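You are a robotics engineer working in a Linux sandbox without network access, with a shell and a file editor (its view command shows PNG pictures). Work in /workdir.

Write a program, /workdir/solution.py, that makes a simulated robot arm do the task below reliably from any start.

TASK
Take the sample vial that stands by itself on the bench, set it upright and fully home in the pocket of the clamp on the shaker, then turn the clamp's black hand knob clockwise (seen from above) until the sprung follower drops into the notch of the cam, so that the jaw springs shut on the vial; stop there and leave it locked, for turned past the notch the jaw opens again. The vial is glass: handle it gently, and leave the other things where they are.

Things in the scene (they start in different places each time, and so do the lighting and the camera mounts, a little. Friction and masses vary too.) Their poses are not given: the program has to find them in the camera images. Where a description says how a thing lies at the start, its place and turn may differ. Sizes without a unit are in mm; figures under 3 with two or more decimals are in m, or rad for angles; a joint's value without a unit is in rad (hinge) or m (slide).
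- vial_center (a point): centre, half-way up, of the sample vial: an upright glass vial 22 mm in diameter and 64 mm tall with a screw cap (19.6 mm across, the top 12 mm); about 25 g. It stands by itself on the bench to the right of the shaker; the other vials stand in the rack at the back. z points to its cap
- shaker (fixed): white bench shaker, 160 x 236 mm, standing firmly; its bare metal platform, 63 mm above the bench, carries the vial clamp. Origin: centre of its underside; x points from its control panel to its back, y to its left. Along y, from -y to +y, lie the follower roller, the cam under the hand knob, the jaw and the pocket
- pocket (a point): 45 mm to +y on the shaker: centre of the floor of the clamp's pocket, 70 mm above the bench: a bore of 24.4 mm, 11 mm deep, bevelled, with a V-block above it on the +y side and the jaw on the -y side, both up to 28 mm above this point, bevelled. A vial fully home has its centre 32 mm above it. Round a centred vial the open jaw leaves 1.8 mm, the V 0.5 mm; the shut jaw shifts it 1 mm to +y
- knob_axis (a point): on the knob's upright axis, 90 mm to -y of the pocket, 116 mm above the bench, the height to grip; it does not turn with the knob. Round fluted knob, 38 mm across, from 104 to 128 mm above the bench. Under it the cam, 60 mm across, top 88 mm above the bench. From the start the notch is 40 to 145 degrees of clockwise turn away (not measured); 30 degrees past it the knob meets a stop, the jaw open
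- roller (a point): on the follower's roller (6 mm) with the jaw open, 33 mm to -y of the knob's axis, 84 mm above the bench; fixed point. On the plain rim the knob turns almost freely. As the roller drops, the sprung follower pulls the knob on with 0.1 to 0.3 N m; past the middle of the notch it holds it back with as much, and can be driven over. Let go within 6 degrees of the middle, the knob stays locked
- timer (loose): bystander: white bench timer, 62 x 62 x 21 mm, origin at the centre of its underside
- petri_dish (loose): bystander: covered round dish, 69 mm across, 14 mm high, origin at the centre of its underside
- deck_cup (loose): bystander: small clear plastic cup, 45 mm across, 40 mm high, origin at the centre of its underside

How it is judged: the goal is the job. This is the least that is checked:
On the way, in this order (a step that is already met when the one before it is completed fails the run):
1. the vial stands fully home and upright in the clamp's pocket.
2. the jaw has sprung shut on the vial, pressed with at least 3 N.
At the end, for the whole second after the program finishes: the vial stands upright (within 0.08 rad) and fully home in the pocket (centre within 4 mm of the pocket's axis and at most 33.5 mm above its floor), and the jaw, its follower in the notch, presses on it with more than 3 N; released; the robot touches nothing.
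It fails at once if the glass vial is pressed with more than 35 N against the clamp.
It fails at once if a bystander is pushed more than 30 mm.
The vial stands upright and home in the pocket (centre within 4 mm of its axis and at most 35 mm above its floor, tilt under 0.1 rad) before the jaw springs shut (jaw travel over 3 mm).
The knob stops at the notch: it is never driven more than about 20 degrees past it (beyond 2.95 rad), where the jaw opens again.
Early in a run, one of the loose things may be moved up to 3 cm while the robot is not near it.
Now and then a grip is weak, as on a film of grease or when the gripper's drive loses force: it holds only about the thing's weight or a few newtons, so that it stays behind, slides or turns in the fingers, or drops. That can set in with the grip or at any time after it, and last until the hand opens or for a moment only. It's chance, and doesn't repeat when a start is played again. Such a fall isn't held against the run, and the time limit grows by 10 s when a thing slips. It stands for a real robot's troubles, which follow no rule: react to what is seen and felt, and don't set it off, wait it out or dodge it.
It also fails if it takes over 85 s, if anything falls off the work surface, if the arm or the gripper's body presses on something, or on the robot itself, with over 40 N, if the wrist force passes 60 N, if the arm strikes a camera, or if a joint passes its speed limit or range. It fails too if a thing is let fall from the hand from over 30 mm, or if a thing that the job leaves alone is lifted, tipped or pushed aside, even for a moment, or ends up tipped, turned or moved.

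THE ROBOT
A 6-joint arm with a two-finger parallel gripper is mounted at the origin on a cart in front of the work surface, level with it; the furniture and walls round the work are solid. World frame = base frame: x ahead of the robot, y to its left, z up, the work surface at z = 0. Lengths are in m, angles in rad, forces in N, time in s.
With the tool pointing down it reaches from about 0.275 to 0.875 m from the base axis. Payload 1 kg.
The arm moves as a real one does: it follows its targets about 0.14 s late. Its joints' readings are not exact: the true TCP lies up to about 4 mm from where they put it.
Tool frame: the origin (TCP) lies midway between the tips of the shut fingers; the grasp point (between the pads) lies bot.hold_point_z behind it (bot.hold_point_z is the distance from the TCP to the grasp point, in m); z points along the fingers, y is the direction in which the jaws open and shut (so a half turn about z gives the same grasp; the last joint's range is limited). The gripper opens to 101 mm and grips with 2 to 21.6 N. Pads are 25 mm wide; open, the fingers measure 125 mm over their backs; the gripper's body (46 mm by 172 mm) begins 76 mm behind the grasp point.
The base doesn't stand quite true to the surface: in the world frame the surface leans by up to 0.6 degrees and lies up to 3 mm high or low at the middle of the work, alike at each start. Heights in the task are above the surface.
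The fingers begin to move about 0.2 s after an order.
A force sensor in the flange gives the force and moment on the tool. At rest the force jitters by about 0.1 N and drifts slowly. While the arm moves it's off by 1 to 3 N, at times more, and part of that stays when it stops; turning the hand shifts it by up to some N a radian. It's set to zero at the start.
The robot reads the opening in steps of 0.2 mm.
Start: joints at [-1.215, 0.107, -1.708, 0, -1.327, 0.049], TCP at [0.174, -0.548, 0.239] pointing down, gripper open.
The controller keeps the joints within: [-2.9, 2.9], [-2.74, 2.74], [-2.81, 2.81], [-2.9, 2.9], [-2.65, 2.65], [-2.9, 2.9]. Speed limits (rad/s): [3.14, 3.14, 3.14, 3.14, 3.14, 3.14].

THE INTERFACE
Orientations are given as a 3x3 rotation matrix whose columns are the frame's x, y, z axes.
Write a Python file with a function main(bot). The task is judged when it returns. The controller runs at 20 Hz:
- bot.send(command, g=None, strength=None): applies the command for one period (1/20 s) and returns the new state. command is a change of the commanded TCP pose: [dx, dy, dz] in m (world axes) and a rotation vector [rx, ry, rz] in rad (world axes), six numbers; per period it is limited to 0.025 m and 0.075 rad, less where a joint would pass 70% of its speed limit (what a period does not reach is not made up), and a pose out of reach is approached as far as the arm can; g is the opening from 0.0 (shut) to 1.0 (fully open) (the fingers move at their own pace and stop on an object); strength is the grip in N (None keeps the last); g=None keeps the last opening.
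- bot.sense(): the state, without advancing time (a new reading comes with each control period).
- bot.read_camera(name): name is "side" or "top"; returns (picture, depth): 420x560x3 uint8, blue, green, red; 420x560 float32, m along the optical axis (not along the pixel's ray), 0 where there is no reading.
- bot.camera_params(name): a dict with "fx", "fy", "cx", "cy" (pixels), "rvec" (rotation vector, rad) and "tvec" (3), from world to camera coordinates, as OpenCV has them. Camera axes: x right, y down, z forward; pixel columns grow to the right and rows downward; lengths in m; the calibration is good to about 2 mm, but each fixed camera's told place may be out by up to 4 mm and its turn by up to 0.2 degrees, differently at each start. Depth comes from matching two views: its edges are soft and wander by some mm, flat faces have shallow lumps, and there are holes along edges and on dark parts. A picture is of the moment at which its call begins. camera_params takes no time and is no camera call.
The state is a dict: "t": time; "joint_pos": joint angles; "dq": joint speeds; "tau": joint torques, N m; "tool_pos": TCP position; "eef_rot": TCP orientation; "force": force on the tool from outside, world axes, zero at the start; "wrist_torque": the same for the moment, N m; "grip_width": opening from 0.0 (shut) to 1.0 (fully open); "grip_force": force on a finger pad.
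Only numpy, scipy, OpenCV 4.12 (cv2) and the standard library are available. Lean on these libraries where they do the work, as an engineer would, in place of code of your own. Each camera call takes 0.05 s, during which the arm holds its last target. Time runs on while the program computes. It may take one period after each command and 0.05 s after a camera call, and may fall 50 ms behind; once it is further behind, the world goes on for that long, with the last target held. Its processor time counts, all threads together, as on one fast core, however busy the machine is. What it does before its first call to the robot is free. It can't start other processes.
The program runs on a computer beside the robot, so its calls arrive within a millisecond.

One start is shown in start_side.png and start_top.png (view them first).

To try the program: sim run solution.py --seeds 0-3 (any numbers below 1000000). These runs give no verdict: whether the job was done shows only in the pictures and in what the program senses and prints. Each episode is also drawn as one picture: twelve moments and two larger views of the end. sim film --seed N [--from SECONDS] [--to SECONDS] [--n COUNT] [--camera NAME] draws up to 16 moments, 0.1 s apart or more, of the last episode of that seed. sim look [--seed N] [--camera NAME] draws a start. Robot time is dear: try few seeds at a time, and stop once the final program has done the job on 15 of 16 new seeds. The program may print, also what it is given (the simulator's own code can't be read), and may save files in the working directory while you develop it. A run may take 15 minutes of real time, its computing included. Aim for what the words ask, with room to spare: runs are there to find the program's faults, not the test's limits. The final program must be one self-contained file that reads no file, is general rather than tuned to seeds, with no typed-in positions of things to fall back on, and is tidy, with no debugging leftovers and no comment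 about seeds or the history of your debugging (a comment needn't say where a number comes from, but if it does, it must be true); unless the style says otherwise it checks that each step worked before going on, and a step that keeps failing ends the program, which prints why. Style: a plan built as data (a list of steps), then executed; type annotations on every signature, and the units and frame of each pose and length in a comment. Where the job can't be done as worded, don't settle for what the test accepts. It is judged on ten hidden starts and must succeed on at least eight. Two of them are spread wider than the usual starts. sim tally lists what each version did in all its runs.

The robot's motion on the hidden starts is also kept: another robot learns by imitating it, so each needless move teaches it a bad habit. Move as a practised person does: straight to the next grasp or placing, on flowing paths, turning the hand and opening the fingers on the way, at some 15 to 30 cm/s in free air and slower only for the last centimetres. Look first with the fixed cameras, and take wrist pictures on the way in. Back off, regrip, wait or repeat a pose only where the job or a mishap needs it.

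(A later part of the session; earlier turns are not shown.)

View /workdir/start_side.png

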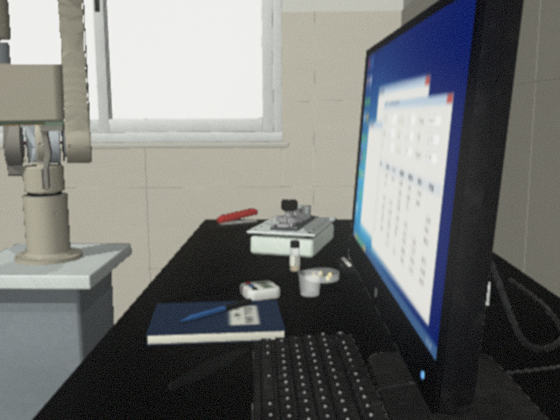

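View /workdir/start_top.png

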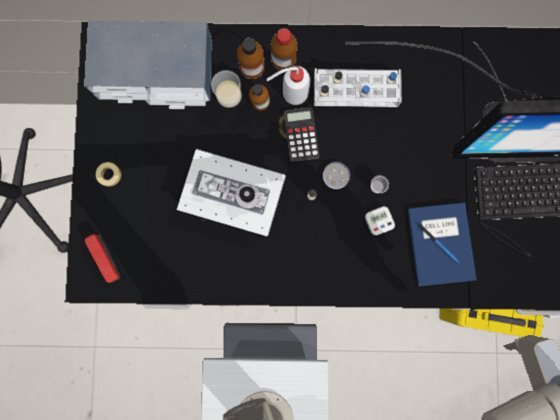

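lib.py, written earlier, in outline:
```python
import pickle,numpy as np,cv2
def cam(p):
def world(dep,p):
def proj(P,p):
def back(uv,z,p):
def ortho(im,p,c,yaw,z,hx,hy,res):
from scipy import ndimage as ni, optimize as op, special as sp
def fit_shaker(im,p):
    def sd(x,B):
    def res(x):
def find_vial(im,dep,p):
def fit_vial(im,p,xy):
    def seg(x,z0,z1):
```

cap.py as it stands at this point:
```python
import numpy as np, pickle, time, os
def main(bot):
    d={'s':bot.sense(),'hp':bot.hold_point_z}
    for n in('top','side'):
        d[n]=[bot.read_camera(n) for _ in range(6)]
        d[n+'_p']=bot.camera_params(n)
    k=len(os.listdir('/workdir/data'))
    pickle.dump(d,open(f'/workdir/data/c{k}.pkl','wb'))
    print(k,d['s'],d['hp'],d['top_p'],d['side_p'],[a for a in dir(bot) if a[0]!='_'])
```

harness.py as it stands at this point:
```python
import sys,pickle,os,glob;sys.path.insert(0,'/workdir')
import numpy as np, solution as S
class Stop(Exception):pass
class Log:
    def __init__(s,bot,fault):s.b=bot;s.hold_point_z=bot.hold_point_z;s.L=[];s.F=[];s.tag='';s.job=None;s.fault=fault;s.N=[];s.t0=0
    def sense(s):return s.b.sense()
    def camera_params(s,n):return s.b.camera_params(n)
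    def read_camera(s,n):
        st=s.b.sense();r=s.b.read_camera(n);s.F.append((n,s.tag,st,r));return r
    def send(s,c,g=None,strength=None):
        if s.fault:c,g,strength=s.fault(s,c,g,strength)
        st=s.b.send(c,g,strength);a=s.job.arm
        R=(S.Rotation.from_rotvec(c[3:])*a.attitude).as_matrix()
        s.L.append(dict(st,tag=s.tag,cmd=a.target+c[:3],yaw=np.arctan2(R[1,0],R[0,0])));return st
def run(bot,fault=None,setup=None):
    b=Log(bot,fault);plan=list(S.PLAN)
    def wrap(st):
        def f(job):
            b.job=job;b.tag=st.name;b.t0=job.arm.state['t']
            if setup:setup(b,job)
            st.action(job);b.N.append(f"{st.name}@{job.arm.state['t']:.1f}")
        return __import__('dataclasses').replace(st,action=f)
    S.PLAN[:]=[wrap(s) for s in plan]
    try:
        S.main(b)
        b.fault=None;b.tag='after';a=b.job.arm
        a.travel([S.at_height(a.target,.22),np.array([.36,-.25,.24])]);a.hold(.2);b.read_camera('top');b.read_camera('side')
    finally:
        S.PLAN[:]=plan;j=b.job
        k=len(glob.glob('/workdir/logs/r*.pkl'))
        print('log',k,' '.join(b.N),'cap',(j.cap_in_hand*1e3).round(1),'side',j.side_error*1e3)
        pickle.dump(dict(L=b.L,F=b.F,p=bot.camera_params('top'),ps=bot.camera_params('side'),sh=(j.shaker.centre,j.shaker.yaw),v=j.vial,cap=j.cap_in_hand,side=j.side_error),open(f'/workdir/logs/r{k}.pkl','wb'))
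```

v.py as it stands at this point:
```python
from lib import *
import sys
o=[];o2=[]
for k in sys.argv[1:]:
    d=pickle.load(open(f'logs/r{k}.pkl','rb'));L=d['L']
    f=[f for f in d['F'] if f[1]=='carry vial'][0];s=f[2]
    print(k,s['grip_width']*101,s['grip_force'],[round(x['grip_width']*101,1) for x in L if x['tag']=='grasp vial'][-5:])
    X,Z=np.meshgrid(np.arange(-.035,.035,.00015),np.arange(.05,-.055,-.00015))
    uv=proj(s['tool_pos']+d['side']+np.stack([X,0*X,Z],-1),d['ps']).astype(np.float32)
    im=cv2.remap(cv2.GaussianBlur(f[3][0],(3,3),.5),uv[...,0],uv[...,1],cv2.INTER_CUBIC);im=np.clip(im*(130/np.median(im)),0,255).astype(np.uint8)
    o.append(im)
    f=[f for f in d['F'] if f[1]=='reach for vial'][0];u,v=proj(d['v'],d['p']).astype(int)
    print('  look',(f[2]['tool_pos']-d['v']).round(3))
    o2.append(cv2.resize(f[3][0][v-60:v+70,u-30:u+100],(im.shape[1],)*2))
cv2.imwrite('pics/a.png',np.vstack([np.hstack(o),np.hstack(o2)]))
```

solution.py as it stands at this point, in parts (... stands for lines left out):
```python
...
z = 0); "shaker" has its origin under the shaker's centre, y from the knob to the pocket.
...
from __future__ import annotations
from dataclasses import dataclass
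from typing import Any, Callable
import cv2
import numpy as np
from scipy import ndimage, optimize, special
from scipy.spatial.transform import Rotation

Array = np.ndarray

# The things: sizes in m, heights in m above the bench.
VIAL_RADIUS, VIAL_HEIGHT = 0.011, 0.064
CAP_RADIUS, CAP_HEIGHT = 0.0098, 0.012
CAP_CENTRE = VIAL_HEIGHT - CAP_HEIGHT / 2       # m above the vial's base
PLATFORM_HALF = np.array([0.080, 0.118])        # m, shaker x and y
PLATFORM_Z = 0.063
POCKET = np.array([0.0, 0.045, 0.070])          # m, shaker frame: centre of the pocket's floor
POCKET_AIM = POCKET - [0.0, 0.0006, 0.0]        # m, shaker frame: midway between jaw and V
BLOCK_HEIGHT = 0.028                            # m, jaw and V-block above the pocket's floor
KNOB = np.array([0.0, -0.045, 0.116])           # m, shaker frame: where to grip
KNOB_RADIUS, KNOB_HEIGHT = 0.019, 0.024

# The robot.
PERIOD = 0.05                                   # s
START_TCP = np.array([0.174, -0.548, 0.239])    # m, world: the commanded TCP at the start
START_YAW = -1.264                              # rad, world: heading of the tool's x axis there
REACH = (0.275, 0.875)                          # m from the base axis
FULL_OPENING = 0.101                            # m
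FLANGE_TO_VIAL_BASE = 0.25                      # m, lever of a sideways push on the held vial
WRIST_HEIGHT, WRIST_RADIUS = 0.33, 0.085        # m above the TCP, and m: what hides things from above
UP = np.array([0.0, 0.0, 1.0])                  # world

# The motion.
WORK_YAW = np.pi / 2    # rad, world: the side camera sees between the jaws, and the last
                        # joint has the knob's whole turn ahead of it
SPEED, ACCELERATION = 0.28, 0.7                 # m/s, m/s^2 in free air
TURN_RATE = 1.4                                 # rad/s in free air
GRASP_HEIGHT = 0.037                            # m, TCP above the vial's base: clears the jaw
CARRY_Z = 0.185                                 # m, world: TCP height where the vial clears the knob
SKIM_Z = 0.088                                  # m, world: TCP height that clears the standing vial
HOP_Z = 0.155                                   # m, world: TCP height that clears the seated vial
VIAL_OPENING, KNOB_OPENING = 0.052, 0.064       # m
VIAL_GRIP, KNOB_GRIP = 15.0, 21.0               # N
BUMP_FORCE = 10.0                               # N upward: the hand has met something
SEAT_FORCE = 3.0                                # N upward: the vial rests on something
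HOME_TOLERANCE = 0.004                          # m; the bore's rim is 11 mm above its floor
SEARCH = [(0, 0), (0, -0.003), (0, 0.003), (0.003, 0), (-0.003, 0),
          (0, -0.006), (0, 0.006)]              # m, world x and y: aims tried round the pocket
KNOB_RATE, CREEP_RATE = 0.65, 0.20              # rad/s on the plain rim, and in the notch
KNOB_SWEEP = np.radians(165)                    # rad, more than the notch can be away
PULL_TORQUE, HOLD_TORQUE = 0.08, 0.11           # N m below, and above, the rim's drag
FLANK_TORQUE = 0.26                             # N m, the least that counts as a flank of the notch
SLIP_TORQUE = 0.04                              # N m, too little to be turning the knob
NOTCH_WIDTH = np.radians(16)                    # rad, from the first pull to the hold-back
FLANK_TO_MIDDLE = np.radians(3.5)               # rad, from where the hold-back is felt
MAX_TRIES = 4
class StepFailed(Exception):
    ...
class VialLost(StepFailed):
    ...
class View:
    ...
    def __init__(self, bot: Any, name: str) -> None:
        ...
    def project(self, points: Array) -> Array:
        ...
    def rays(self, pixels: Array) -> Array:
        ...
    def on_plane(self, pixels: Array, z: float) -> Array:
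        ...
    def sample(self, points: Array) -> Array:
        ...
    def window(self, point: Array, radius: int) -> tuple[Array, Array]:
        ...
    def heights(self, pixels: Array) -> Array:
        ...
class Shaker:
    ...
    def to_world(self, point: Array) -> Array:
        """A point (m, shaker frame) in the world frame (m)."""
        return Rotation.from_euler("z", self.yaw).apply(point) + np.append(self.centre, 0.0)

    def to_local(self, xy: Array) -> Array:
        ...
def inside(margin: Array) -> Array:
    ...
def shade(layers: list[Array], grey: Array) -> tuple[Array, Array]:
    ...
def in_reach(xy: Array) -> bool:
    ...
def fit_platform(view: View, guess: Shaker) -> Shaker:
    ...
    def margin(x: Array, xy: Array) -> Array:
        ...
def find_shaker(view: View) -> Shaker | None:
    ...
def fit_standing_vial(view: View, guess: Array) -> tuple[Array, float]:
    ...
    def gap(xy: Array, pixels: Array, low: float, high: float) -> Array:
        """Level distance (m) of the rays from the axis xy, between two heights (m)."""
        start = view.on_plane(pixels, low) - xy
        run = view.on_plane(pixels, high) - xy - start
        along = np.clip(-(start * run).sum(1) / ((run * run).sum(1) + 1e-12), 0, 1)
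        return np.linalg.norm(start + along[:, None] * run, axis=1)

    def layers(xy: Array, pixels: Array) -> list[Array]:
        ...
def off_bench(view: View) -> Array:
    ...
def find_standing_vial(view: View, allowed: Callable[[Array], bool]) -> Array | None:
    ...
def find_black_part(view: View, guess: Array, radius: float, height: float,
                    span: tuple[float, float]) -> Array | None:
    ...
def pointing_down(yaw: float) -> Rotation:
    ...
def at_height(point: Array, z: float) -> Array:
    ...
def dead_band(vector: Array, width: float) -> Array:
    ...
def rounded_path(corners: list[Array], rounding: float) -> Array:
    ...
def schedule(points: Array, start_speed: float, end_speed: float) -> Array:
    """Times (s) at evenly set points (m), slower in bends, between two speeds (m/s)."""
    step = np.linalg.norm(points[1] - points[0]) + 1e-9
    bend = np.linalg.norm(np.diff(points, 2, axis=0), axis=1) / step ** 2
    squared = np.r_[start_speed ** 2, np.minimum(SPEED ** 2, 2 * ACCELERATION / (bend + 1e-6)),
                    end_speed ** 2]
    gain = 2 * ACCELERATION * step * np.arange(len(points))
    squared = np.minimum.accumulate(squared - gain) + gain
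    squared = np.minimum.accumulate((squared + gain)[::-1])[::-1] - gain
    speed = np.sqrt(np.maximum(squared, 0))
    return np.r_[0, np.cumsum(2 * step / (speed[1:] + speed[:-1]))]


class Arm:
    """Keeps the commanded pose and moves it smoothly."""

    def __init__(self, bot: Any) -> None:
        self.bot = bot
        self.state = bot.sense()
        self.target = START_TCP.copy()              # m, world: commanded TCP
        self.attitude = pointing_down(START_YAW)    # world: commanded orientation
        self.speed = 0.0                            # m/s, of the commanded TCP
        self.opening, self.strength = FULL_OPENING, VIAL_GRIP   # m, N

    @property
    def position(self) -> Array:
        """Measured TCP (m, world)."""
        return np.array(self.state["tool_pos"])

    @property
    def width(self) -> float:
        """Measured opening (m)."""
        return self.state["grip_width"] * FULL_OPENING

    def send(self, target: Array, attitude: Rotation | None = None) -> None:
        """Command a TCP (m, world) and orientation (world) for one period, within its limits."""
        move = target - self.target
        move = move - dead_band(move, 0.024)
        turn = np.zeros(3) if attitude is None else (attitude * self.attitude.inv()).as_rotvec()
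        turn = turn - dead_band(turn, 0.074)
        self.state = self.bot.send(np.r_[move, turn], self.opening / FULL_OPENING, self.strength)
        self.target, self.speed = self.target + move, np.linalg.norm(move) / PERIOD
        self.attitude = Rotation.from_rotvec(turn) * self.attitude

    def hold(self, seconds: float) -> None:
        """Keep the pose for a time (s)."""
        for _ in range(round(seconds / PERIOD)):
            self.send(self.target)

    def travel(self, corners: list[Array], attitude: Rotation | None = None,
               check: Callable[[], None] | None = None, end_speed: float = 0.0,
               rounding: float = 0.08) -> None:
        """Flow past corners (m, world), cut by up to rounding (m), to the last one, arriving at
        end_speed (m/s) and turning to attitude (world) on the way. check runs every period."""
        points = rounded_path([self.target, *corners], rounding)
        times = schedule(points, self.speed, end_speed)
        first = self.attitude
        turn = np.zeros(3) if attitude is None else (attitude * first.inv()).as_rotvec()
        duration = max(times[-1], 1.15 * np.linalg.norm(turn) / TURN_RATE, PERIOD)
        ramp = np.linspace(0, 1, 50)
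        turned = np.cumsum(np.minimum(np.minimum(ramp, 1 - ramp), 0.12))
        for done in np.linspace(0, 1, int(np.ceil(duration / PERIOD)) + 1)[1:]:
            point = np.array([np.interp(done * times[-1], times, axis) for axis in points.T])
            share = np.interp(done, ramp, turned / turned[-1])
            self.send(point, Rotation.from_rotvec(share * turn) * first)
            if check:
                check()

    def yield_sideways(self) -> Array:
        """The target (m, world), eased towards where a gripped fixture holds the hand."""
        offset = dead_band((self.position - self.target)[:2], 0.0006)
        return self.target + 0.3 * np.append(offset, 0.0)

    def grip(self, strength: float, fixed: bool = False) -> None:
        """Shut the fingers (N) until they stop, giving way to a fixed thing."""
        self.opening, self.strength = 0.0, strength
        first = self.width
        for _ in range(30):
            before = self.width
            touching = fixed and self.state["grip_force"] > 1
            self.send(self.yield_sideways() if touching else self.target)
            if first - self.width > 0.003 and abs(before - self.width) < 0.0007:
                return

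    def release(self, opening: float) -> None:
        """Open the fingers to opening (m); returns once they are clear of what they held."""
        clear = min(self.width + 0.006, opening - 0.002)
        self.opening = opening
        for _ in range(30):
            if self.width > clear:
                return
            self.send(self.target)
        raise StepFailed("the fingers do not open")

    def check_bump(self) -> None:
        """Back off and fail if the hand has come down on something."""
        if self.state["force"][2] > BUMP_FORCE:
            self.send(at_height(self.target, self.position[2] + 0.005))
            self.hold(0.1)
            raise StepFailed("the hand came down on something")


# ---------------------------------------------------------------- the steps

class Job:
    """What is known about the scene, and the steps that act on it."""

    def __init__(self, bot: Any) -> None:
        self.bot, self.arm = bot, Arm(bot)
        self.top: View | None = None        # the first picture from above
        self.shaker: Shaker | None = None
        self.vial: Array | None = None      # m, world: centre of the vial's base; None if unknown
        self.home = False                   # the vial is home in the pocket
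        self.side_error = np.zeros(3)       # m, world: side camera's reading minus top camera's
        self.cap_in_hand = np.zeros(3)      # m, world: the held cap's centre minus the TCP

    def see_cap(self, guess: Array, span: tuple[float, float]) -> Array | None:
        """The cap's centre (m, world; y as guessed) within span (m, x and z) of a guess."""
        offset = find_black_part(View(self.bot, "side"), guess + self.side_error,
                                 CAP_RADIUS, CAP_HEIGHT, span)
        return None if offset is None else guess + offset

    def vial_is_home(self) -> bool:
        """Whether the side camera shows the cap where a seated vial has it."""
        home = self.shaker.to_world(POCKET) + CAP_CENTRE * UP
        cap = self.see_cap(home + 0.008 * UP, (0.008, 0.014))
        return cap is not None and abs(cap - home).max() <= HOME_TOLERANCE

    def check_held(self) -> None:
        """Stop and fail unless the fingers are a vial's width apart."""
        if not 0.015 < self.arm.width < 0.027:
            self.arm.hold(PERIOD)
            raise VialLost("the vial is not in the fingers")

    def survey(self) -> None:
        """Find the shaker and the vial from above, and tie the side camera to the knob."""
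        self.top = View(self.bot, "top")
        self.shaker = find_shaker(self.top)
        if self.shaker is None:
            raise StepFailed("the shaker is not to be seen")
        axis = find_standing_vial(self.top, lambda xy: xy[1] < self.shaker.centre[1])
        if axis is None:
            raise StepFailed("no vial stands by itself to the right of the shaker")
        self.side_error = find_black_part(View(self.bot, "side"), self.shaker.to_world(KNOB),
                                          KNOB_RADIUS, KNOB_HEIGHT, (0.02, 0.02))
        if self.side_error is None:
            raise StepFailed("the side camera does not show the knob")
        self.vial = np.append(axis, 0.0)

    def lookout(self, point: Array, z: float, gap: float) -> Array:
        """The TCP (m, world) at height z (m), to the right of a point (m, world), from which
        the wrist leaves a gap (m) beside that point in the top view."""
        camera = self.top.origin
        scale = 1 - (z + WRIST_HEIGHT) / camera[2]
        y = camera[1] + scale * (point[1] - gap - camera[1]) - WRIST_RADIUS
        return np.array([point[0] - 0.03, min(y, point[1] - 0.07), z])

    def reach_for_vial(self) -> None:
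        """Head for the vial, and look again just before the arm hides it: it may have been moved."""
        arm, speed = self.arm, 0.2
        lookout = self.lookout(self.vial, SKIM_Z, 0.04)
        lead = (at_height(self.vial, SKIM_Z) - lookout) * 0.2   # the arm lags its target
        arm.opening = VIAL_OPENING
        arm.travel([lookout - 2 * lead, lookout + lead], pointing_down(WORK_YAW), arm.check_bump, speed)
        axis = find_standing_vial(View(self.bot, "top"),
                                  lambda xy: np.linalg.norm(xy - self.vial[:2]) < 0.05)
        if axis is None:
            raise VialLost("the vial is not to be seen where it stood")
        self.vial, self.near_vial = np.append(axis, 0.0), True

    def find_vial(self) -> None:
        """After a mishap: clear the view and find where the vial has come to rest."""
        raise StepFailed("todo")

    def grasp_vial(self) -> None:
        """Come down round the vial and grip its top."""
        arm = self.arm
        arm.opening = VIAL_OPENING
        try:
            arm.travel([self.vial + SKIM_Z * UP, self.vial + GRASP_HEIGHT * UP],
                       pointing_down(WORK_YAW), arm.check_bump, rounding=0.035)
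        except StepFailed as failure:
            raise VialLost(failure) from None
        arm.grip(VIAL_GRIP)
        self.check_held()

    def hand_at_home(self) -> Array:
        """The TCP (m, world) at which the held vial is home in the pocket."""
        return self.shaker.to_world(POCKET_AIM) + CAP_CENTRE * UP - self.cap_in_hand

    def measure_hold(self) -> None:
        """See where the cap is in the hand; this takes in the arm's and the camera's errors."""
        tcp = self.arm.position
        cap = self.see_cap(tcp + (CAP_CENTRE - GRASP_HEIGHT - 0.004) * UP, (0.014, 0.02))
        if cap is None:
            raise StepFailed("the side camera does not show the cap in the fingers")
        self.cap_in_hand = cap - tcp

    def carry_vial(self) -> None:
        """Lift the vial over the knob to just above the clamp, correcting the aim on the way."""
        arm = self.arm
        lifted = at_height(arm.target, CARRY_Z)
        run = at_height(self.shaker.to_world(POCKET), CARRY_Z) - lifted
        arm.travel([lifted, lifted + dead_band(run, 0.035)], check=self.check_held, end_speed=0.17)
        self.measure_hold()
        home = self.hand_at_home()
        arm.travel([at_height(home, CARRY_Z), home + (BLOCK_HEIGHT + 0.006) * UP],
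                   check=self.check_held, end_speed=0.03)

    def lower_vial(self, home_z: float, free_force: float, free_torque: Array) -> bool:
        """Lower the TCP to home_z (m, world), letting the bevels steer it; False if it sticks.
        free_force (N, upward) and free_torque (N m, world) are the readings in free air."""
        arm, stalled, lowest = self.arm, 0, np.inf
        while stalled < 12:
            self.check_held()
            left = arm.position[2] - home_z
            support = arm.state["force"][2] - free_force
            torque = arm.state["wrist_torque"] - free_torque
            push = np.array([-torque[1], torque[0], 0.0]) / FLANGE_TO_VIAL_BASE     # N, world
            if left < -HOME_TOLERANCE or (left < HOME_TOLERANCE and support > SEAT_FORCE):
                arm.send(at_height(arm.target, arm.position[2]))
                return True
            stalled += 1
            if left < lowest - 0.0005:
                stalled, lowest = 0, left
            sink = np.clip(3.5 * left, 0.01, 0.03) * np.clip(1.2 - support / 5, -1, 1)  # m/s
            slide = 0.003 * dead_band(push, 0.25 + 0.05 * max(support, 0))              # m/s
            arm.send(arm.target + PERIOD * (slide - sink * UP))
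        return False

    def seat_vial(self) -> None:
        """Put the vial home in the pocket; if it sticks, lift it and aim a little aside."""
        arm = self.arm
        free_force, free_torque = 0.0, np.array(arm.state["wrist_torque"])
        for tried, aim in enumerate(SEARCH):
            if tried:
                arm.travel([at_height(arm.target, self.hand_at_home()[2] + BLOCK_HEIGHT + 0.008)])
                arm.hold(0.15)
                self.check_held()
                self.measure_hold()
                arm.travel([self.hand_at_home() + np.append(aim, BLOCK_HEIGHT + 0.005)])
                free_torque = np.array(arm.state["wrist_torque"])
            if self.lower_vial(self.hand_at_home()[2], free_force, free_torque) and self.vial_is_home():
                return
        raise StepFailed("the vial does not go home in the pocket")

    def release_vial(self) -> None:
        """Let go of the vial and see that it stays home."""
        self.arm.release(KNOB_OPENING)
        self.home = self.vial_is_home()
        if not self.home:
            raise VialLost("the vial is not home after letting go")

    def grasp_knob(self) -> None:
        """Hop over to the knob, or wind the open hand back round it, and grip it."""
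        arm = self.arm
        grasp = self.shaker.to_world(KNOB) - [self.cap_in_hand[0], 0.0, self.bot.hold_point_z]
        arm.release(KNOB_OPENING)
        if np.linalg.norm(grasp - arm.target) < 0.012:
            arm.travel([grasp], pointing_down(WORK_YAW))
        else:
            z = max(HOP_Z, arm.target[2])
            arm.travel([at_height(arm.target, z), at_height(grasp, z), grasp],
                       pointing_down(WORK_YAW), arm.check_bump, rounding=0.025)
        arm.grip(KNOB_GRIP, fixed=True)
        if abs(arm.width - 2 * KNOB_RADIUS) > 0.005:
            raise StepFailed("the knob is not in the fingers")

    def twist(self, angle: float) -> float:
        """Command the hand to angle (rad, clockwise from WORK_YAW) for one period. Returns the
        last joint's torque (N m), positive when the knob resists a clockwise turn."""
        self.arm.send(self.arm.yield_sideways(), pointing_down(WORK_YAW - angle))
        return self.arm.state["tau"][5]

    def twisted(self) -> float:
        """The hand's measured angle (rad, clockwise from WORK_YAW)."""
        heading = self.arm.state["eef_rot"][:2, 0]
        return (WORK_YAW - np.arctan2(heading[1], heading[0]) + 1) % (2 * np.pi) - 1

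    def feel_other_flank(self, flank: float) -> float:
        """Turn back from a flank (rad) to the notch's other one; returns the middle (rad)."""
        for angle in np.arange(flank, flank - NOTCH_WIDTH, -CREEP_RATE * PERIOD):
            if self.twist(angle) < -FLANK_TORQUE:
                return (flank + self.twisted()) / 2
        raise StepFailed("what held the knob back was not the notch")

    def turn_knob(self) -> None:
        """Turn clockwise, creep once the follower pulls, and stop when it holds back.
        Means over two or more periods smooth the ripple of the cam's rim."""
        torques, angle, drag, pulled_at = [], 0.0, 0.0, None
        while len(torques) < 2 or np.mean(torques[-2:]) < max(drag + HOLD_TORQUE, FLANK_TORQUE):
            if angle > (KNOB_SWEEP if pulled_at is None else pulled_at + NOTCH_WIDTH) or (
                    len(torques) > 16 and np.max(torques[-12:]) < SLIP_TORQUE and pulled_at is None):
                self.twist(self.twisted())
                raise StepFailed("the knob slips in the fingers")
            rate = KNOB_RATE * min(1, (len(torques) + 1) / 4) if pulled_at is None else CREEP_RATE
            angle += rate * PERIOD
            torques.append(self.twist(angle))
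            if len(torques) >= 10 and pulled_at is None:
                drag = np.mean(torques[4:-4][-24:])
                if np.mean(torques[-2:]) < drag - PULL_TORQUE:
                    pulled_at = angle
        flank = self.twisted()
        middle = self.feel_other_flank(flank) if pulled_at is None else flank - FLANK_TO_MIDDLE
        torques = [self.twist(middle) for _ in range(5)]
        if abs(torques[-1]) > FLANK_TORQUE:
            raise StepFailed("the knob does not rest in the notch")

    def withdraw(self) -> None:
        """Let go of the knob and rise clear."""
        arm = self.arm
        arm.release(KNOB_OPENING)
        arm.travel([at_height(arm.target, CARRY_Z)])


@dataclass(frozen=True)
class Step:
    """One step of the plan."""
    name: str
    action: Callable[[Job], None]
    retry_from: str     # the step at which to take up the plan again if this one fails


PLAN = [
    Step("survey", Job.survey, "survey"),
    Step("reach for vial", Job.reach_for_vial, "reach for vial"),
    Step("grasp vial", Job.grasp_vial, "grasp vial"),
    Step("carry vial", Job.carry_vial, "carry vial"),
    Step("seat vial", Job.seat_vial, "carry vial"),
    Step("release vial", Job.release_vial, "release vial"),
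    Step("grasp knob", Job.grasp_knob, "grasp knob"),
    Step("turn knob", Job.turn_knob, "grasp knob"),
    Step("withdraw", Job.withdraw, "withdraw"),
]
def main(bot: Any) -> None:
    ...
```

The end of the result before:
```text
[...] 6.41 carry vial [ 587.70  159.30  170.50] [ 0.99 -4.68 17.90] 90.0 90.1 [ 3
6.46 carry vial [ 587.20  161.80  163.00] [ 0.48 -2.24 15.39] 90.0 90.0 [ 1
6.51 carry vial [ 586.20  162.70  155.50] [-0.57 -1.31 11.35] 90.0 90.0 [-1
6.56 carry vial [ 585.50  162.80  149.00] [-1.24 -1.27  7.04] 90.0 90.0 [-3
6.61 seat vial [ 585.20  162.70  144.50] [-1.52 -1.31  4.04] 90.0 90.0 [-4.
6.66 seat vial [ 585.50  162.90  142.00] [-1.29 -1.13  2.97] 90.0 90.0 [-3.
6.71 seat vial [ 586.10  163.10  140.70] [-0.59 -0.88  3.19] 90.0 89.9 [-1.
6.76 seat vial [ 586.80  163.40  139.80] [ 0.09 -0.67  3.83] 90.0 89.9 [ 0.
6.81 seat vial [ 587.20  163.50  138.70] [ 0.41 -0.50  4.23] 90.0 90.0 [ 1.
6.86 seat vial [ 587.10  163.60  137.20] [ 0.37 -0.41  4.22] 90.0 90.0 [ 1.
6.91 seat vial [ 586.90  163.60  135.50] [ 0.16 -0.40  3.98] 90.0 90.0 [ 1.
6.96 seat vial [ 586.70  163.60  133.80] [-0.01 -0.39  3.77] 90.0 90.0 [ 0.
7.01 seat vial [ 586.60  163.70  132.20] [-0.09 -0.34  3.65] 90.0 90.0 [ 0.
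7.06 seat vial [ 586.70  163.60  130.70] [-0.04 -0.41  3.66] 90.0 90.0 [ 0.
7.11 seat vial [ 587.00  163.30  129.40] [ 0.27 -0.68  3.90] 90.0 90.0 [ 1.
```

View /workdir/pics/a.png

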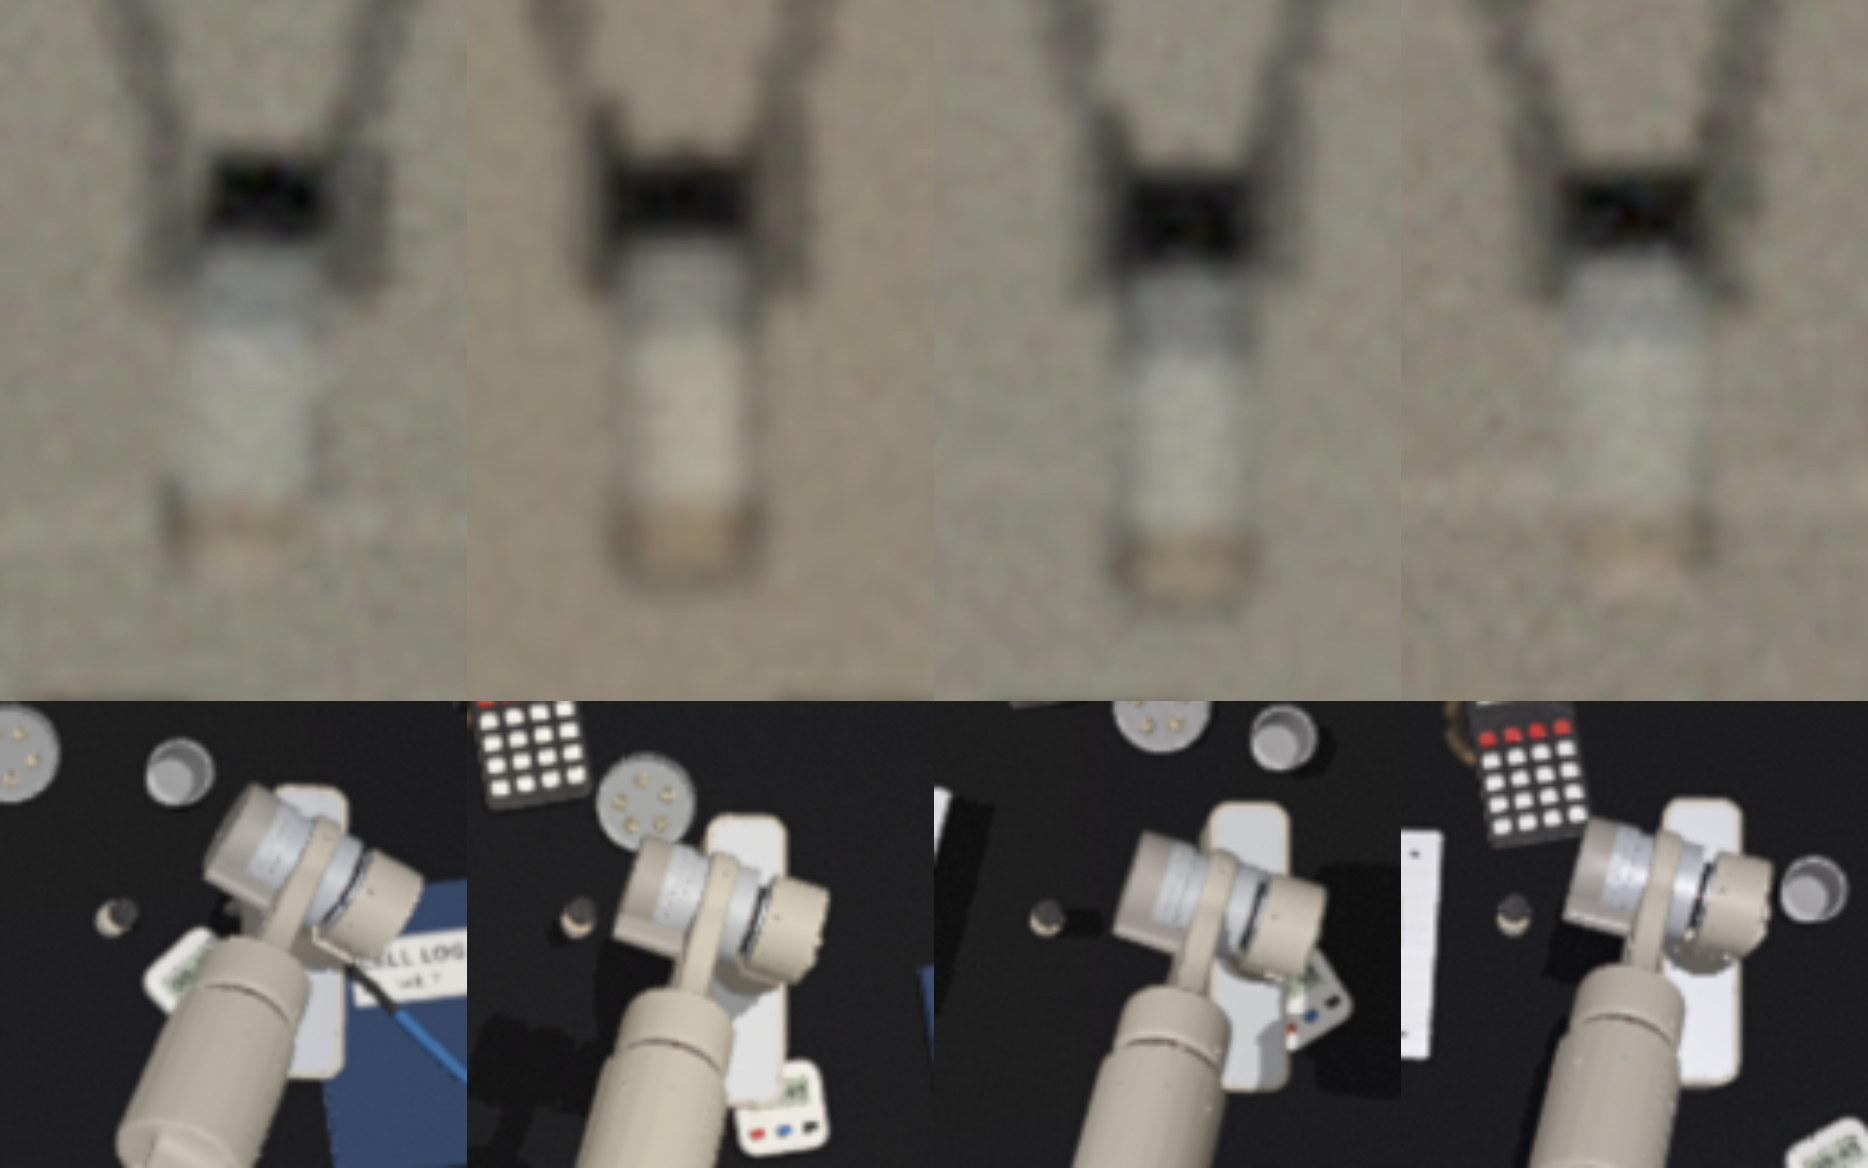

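```bash
cd /workdir; cat > ed.py <<'E'
s=open('solution.py').read()
def rep(a,b,n=1):
    global s
    assert s.count(a)==n,(a,s.count(a))
    s=s.replace(a,b)
def between(a,b,new):
    global s
    i=s.index(a);j=s.index(b,i) if b else len(s);s=s[:i]+new+s[j:]
def save():open('solution.py','w').write(s)
E
python3 - <<'E'
from ed import *
rep("# The things: sizes in m, heights in m above the bench.\n","# The things; sizes in m.\nBENCH_Z = -0.004                                # m, world: the bench lies a little low\n")
rep("PLATFORM_Z = 0.063\n","PLATFORM_Z = BENCH_Z + 0.063                    # m, world\n")
rep("apply(point) + np.append(self.centre, 0.0)","apply(point) + np.append(self.centre, BENCH_Z)")
rep("GRASP_HEIGHT = 0.037","GRASP_HEIGHT = 0.035")
rep("""view.on_plane(pixels, low) - xy
        run = view.on_plane(pixels, high) - xy - start""","""view.on_plane(pixels, BENCH_Z + low) - xy
        run = view.on_plane(pixels, BENCH_Z + high) - xy - start""")
rep("self.vial = np.append(axis, 0.0)","self.vial = np.append(axis, BENCH_Z)")
rep("self.vial, self.near_vial = np.append(axis, 0.0), True","self.vial = np.append(axis, BENCH_Z)")
rep("[self.vial + SKIM_Z * UP, self.vial + GRASP_HEIGHT * UP]","[at_height(self.vial, SKIM_Z), self.vial + GRASP_HEIGHT * UP]")
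rep("CARRY_Z = 0.185","CARRY_Z = 0.180");rep("HOP_Z = 0.155","HOP_Z = 0.148");rep("SKIM_Z = 0.088","SKIM_Z = 0.084")
save()
E
cat > drop.py <<'E'
import sys;sys.path.insert(0,'/workdir')
import harness,numpy as np
def main(bot):
    st={'n':0}
    key=int(abs(bot.camera_params('top')['tvec'][0])*1e5)
    import json;cfg=json.load(open('/workdir/dropcfg.json'))
    def fault(b,c,g,s):
        if b.tag=='carry vial' and st['n']<5:
            if 't' not in st:st['t']=cfg[key%len(cfg)];print('drop after',st['t'])
            if b.job.arm.state['t']-b.t0>=st['t']:st['n']+=1;return c,.26,s
        return c,g,s
    harness.run(bot,fault)
E
echo "[0.35,0.6,0.9,1.2,1.45]" > dropcfg.json; python3 - <<'E'
import pickle
for k in range(8):print(k,int(abs(pickle.load(open(f'/workdir/data/c{k}.pkl','rb'))['top_p']['tvec'][0])*1e5)%5)
E
sed -i "s/a.hold(.2);b.read_camera('top')/b.read_camera('top');a.hold(.5);b.read_camera('top')/" harness.py
rm logs/r*; sim run drop.py --seeds 0-5 | grep -v drawn
cat > tops.py <<'E'
from lib import *
import sys
o=[]
for k in sys.argv[1:]:
    d=pickle.load(open(f'logs/r{k}.pkl','rb'));F=[f for f in d['F'] if f[0]=='top']
    o.append(np.vstack([cv2.resize(f[3][0][100:310,130:430],None,fx=2,fy=2,interpolation=cv2.INTER_CUBIC) for f in F[-1:]]))
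while len(o)%3:o.append(o[0]*0)
cv2.imwrite('pics/a.png',np.vstack([np.hstack(o[i:i+3]) for i in range(0,len(o),3)]))
E
python3 tops.py 0 1 2 3 4 5
```

View /workdir/pics/a.png

```text
0 1
1 2
2 2
3 0
4 2
5 1
6 1
7 2
seed 0: ran (8.53 s, 0.13 s of it while the program computed)
  peaks (forces smoothed over 0.04 s; joint_speed as a share of its limit): {'wrist_N': 2.19, 'joint_speed': 0.34}
  printed:
    drop after 0.6
    5.2 s, carry vial: the vial is not in the fingers
    log 1 survey@0.0 reach for vial@2.6 grasp vial@3.9 cap [0. 0. 0.] side [-3.5  0.   0. ]
seed 1: ran (9.47 s, 0.12 s of it while the program computed)
  peaks (forces smoothed over 0.04 s; joint_speed as a share of its limit): {'wrist_N': 2.19, 'joint_speed': 0.32}
  printed:
    drop after 0.9
    5.5 s, carry vial: the vial is not in the fingers
    log 0 survey@0.0 reach for vial@2.6 grasp vial@3.9 cap [0. 0. 0.] side [ 6.  0. -2.]
seed 2: ran (8.49 s, 0.09 s of it while the program computed)
  peaks (forces smoothed over 0.04 s; joint_speed as a share of its limit): {'wrist_N': 1.51, 'joint_speed': 0.33}
  printed:
    drop after 0.35
    5.0 s, carry vial: the vial is not in the fingers
    log 3 survey@0.0 reach for vial@2.5 grasp vial@3.9 cap [0. 0. 0.] side [-6.  0.  2.]
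seed 3: ran (9.47 s, 0.07 s of it while the program computed)
  peaks (forces smoothed over 0.04 s; joint_speed as a share of its limit): {'wrist_N': 1.67, 'joint_speed': 0.3}
  printed:
    drop after 0.9
    5.4 s, carry vial: the vial is not in the fingers
    log 2 survey@0.0 reach for vial@2.5 grasp vial@3.9 cap [0. 0. 0.] side [ 2.  0. -4.]
seed 4: ran (9.32 s, 0.07 s of it while the program computed)
  peaks (forces smoothed over 0.04 s; joint_speed as a share of its limit): {'wrist_N': 2.19, 'joint_speed': 0.33}
  printed:
    drop after 0.9
    5.4 s, carry vial: the vial is not in the fingers
    log 5 survey@0.0 reach for vial@2.5 grasp vial@3.9 cap [0. 0. 0.] side [1.  0.  0.5]
seed 5: ran (8.73 s, 0.08 s of it while the program computed)
  peaks (forces smoothed over 0.04 s; joint_speed as a share of its limit): {'wrist_N': 2.1, 'joint_speed': 0.35}
  printed:
    drop after 0.6
    5.2 s, carry vial: the vial is not in the fingers
    log 4 survey@0.0 reach for vial@2.5 grasp vial@3.9 cap [0. 0. 0.] side [-4.  0.  3.]
6 run
```

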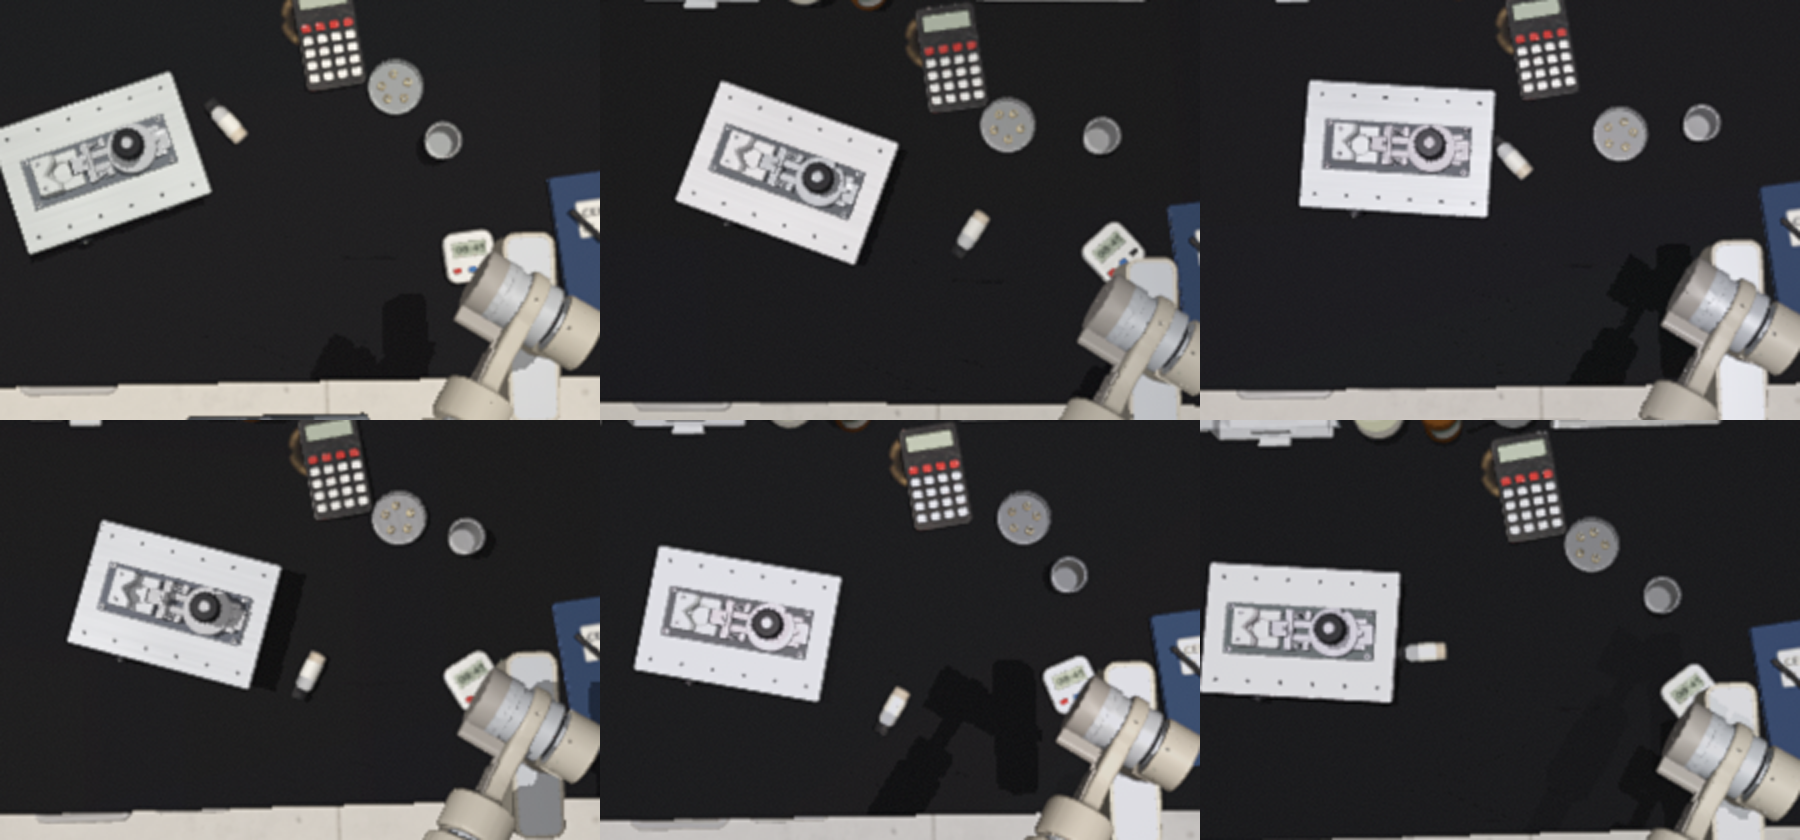

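```bash
cd /workdir; mkdir -p keep; for i in 0 1 2 3 4 5; do mv logs/r$i.pkl keep/d$i.pkl; done
cat > drop.py <<'E'
import sys;sys.path.insert(0,'/workdir')
import harness,numpy as np,json,solution as S
def main(bot):
    st={'n':0}
    key=int(abs(bot.camera_params('top')['tvec'][1])*1e5)
    cfg=json.load(open('/workdir/dropcfg.json'));x=cfg[key%len(cfg)];print('drop',x)
    def fault(b,c,g,s):
        a=b.job.arm
        if b.tag=='carry vial' and st['n']<4:
            go=a.state['t']-b.t0>=x if x>0 else np.linalg.norm((a.position-b.job.shaker.to_world(S.POCKET))[:2])<-x
            if go:st['n']+=1;return c,.26,s
        return c,g,s
    harness.run(bot,fault)
E
echo "[-0.22,-0.18,-0.14,-0.10,-0.06]" > dropcfg.json; sim run drop.py --seeds 2-7 | grep -E "drop|log|s, "|cut -c1-100; python3 tops.py 0 1 2 3 4 5
```

View /workdir/pics/a.png

```text
seed 2: ran (10.6 s, 0.1 s of it while the program computed)
    drop -0.06
    6.2 s, seat vial: the vial is not in the fingers
    log 3 survey@0.0 reach for vial@2.5 grasp vial@4.0 carry vial@6.1 cap [ 3.5  0.  23. ] side [-6.
seed 3: ran (10.45 s, 0.1 s of it while the program computed)
    drop -0.06
    6.1 s, seat vial: the vial is not in the fingers
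    log 0 survey@0.0 reach for vial@2.5 grasp vial@3.9 carry vial@6.0 cap [ 0.   0.  22.5] side [ 2.
seed 4: ran (10.68 s, 0.08 s of it while the program computed)
    drop -0.14
    6.2 s, carry vial: the vial is not in the fingers
    log 2 survey@0.0 reach for vial@2.5 grasp vial@3.9 cap [-6.5  0.  19. ] side [1.  0.  0.5]
seed 5: ran (9.97 s, 0.07 s of it while the program computed)
    drop -0.22
    5.8 s, carry vial: the vial is not in the fingers
    log 1 survey@0.0 reach for vial@2.5 grasp vial@3.9 cap [0. 0. 0.] side [-4.   0.   3.5]
seed 6: ran (10.32 s, 0.12 s of it while the program computed)
    drop -0.22
    6.1 s, carry vial: the vial is not in the fingers
    log 4 survey@0.0 reach for vial@2.6 grasp vial@3.9 cap [0. 0. 0.] side [2. 0. 1.]
seed 7: ran (10.97 s, 0.12 s of it while the program computed)
    drop -0.1
    6.4 s, carry vial: the vial is not in the fingers
    log 5 survey@0.0 reach for vial@2.6 grasp vial@3.9 cap [ 3.5  0.  23. ] side [-6.   0.  -0.5]
```

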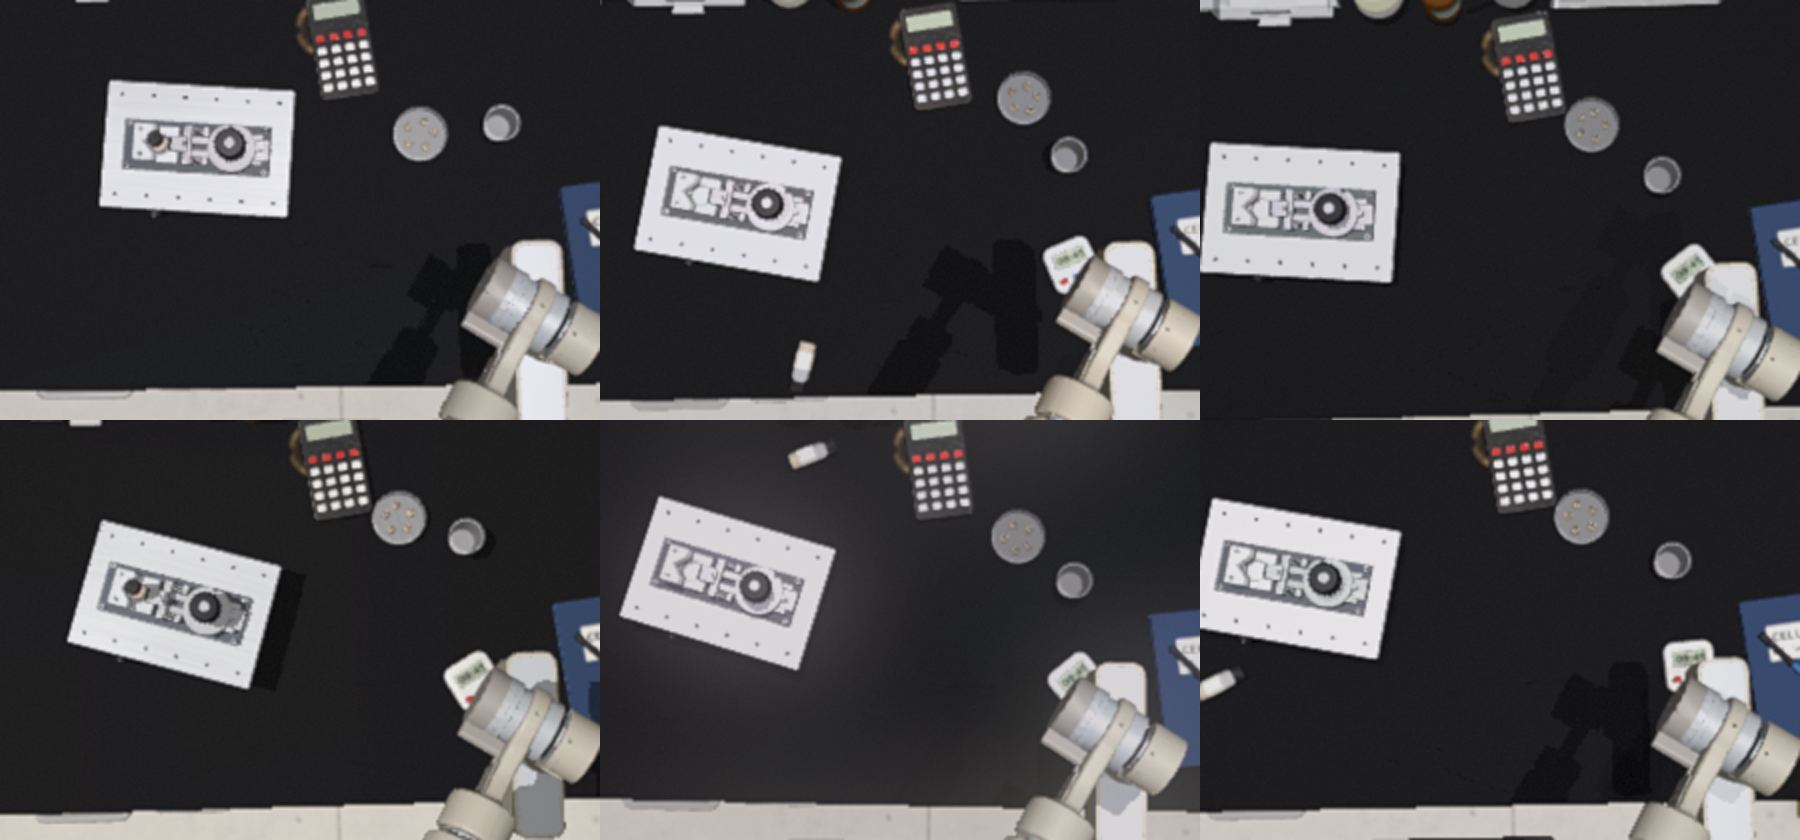

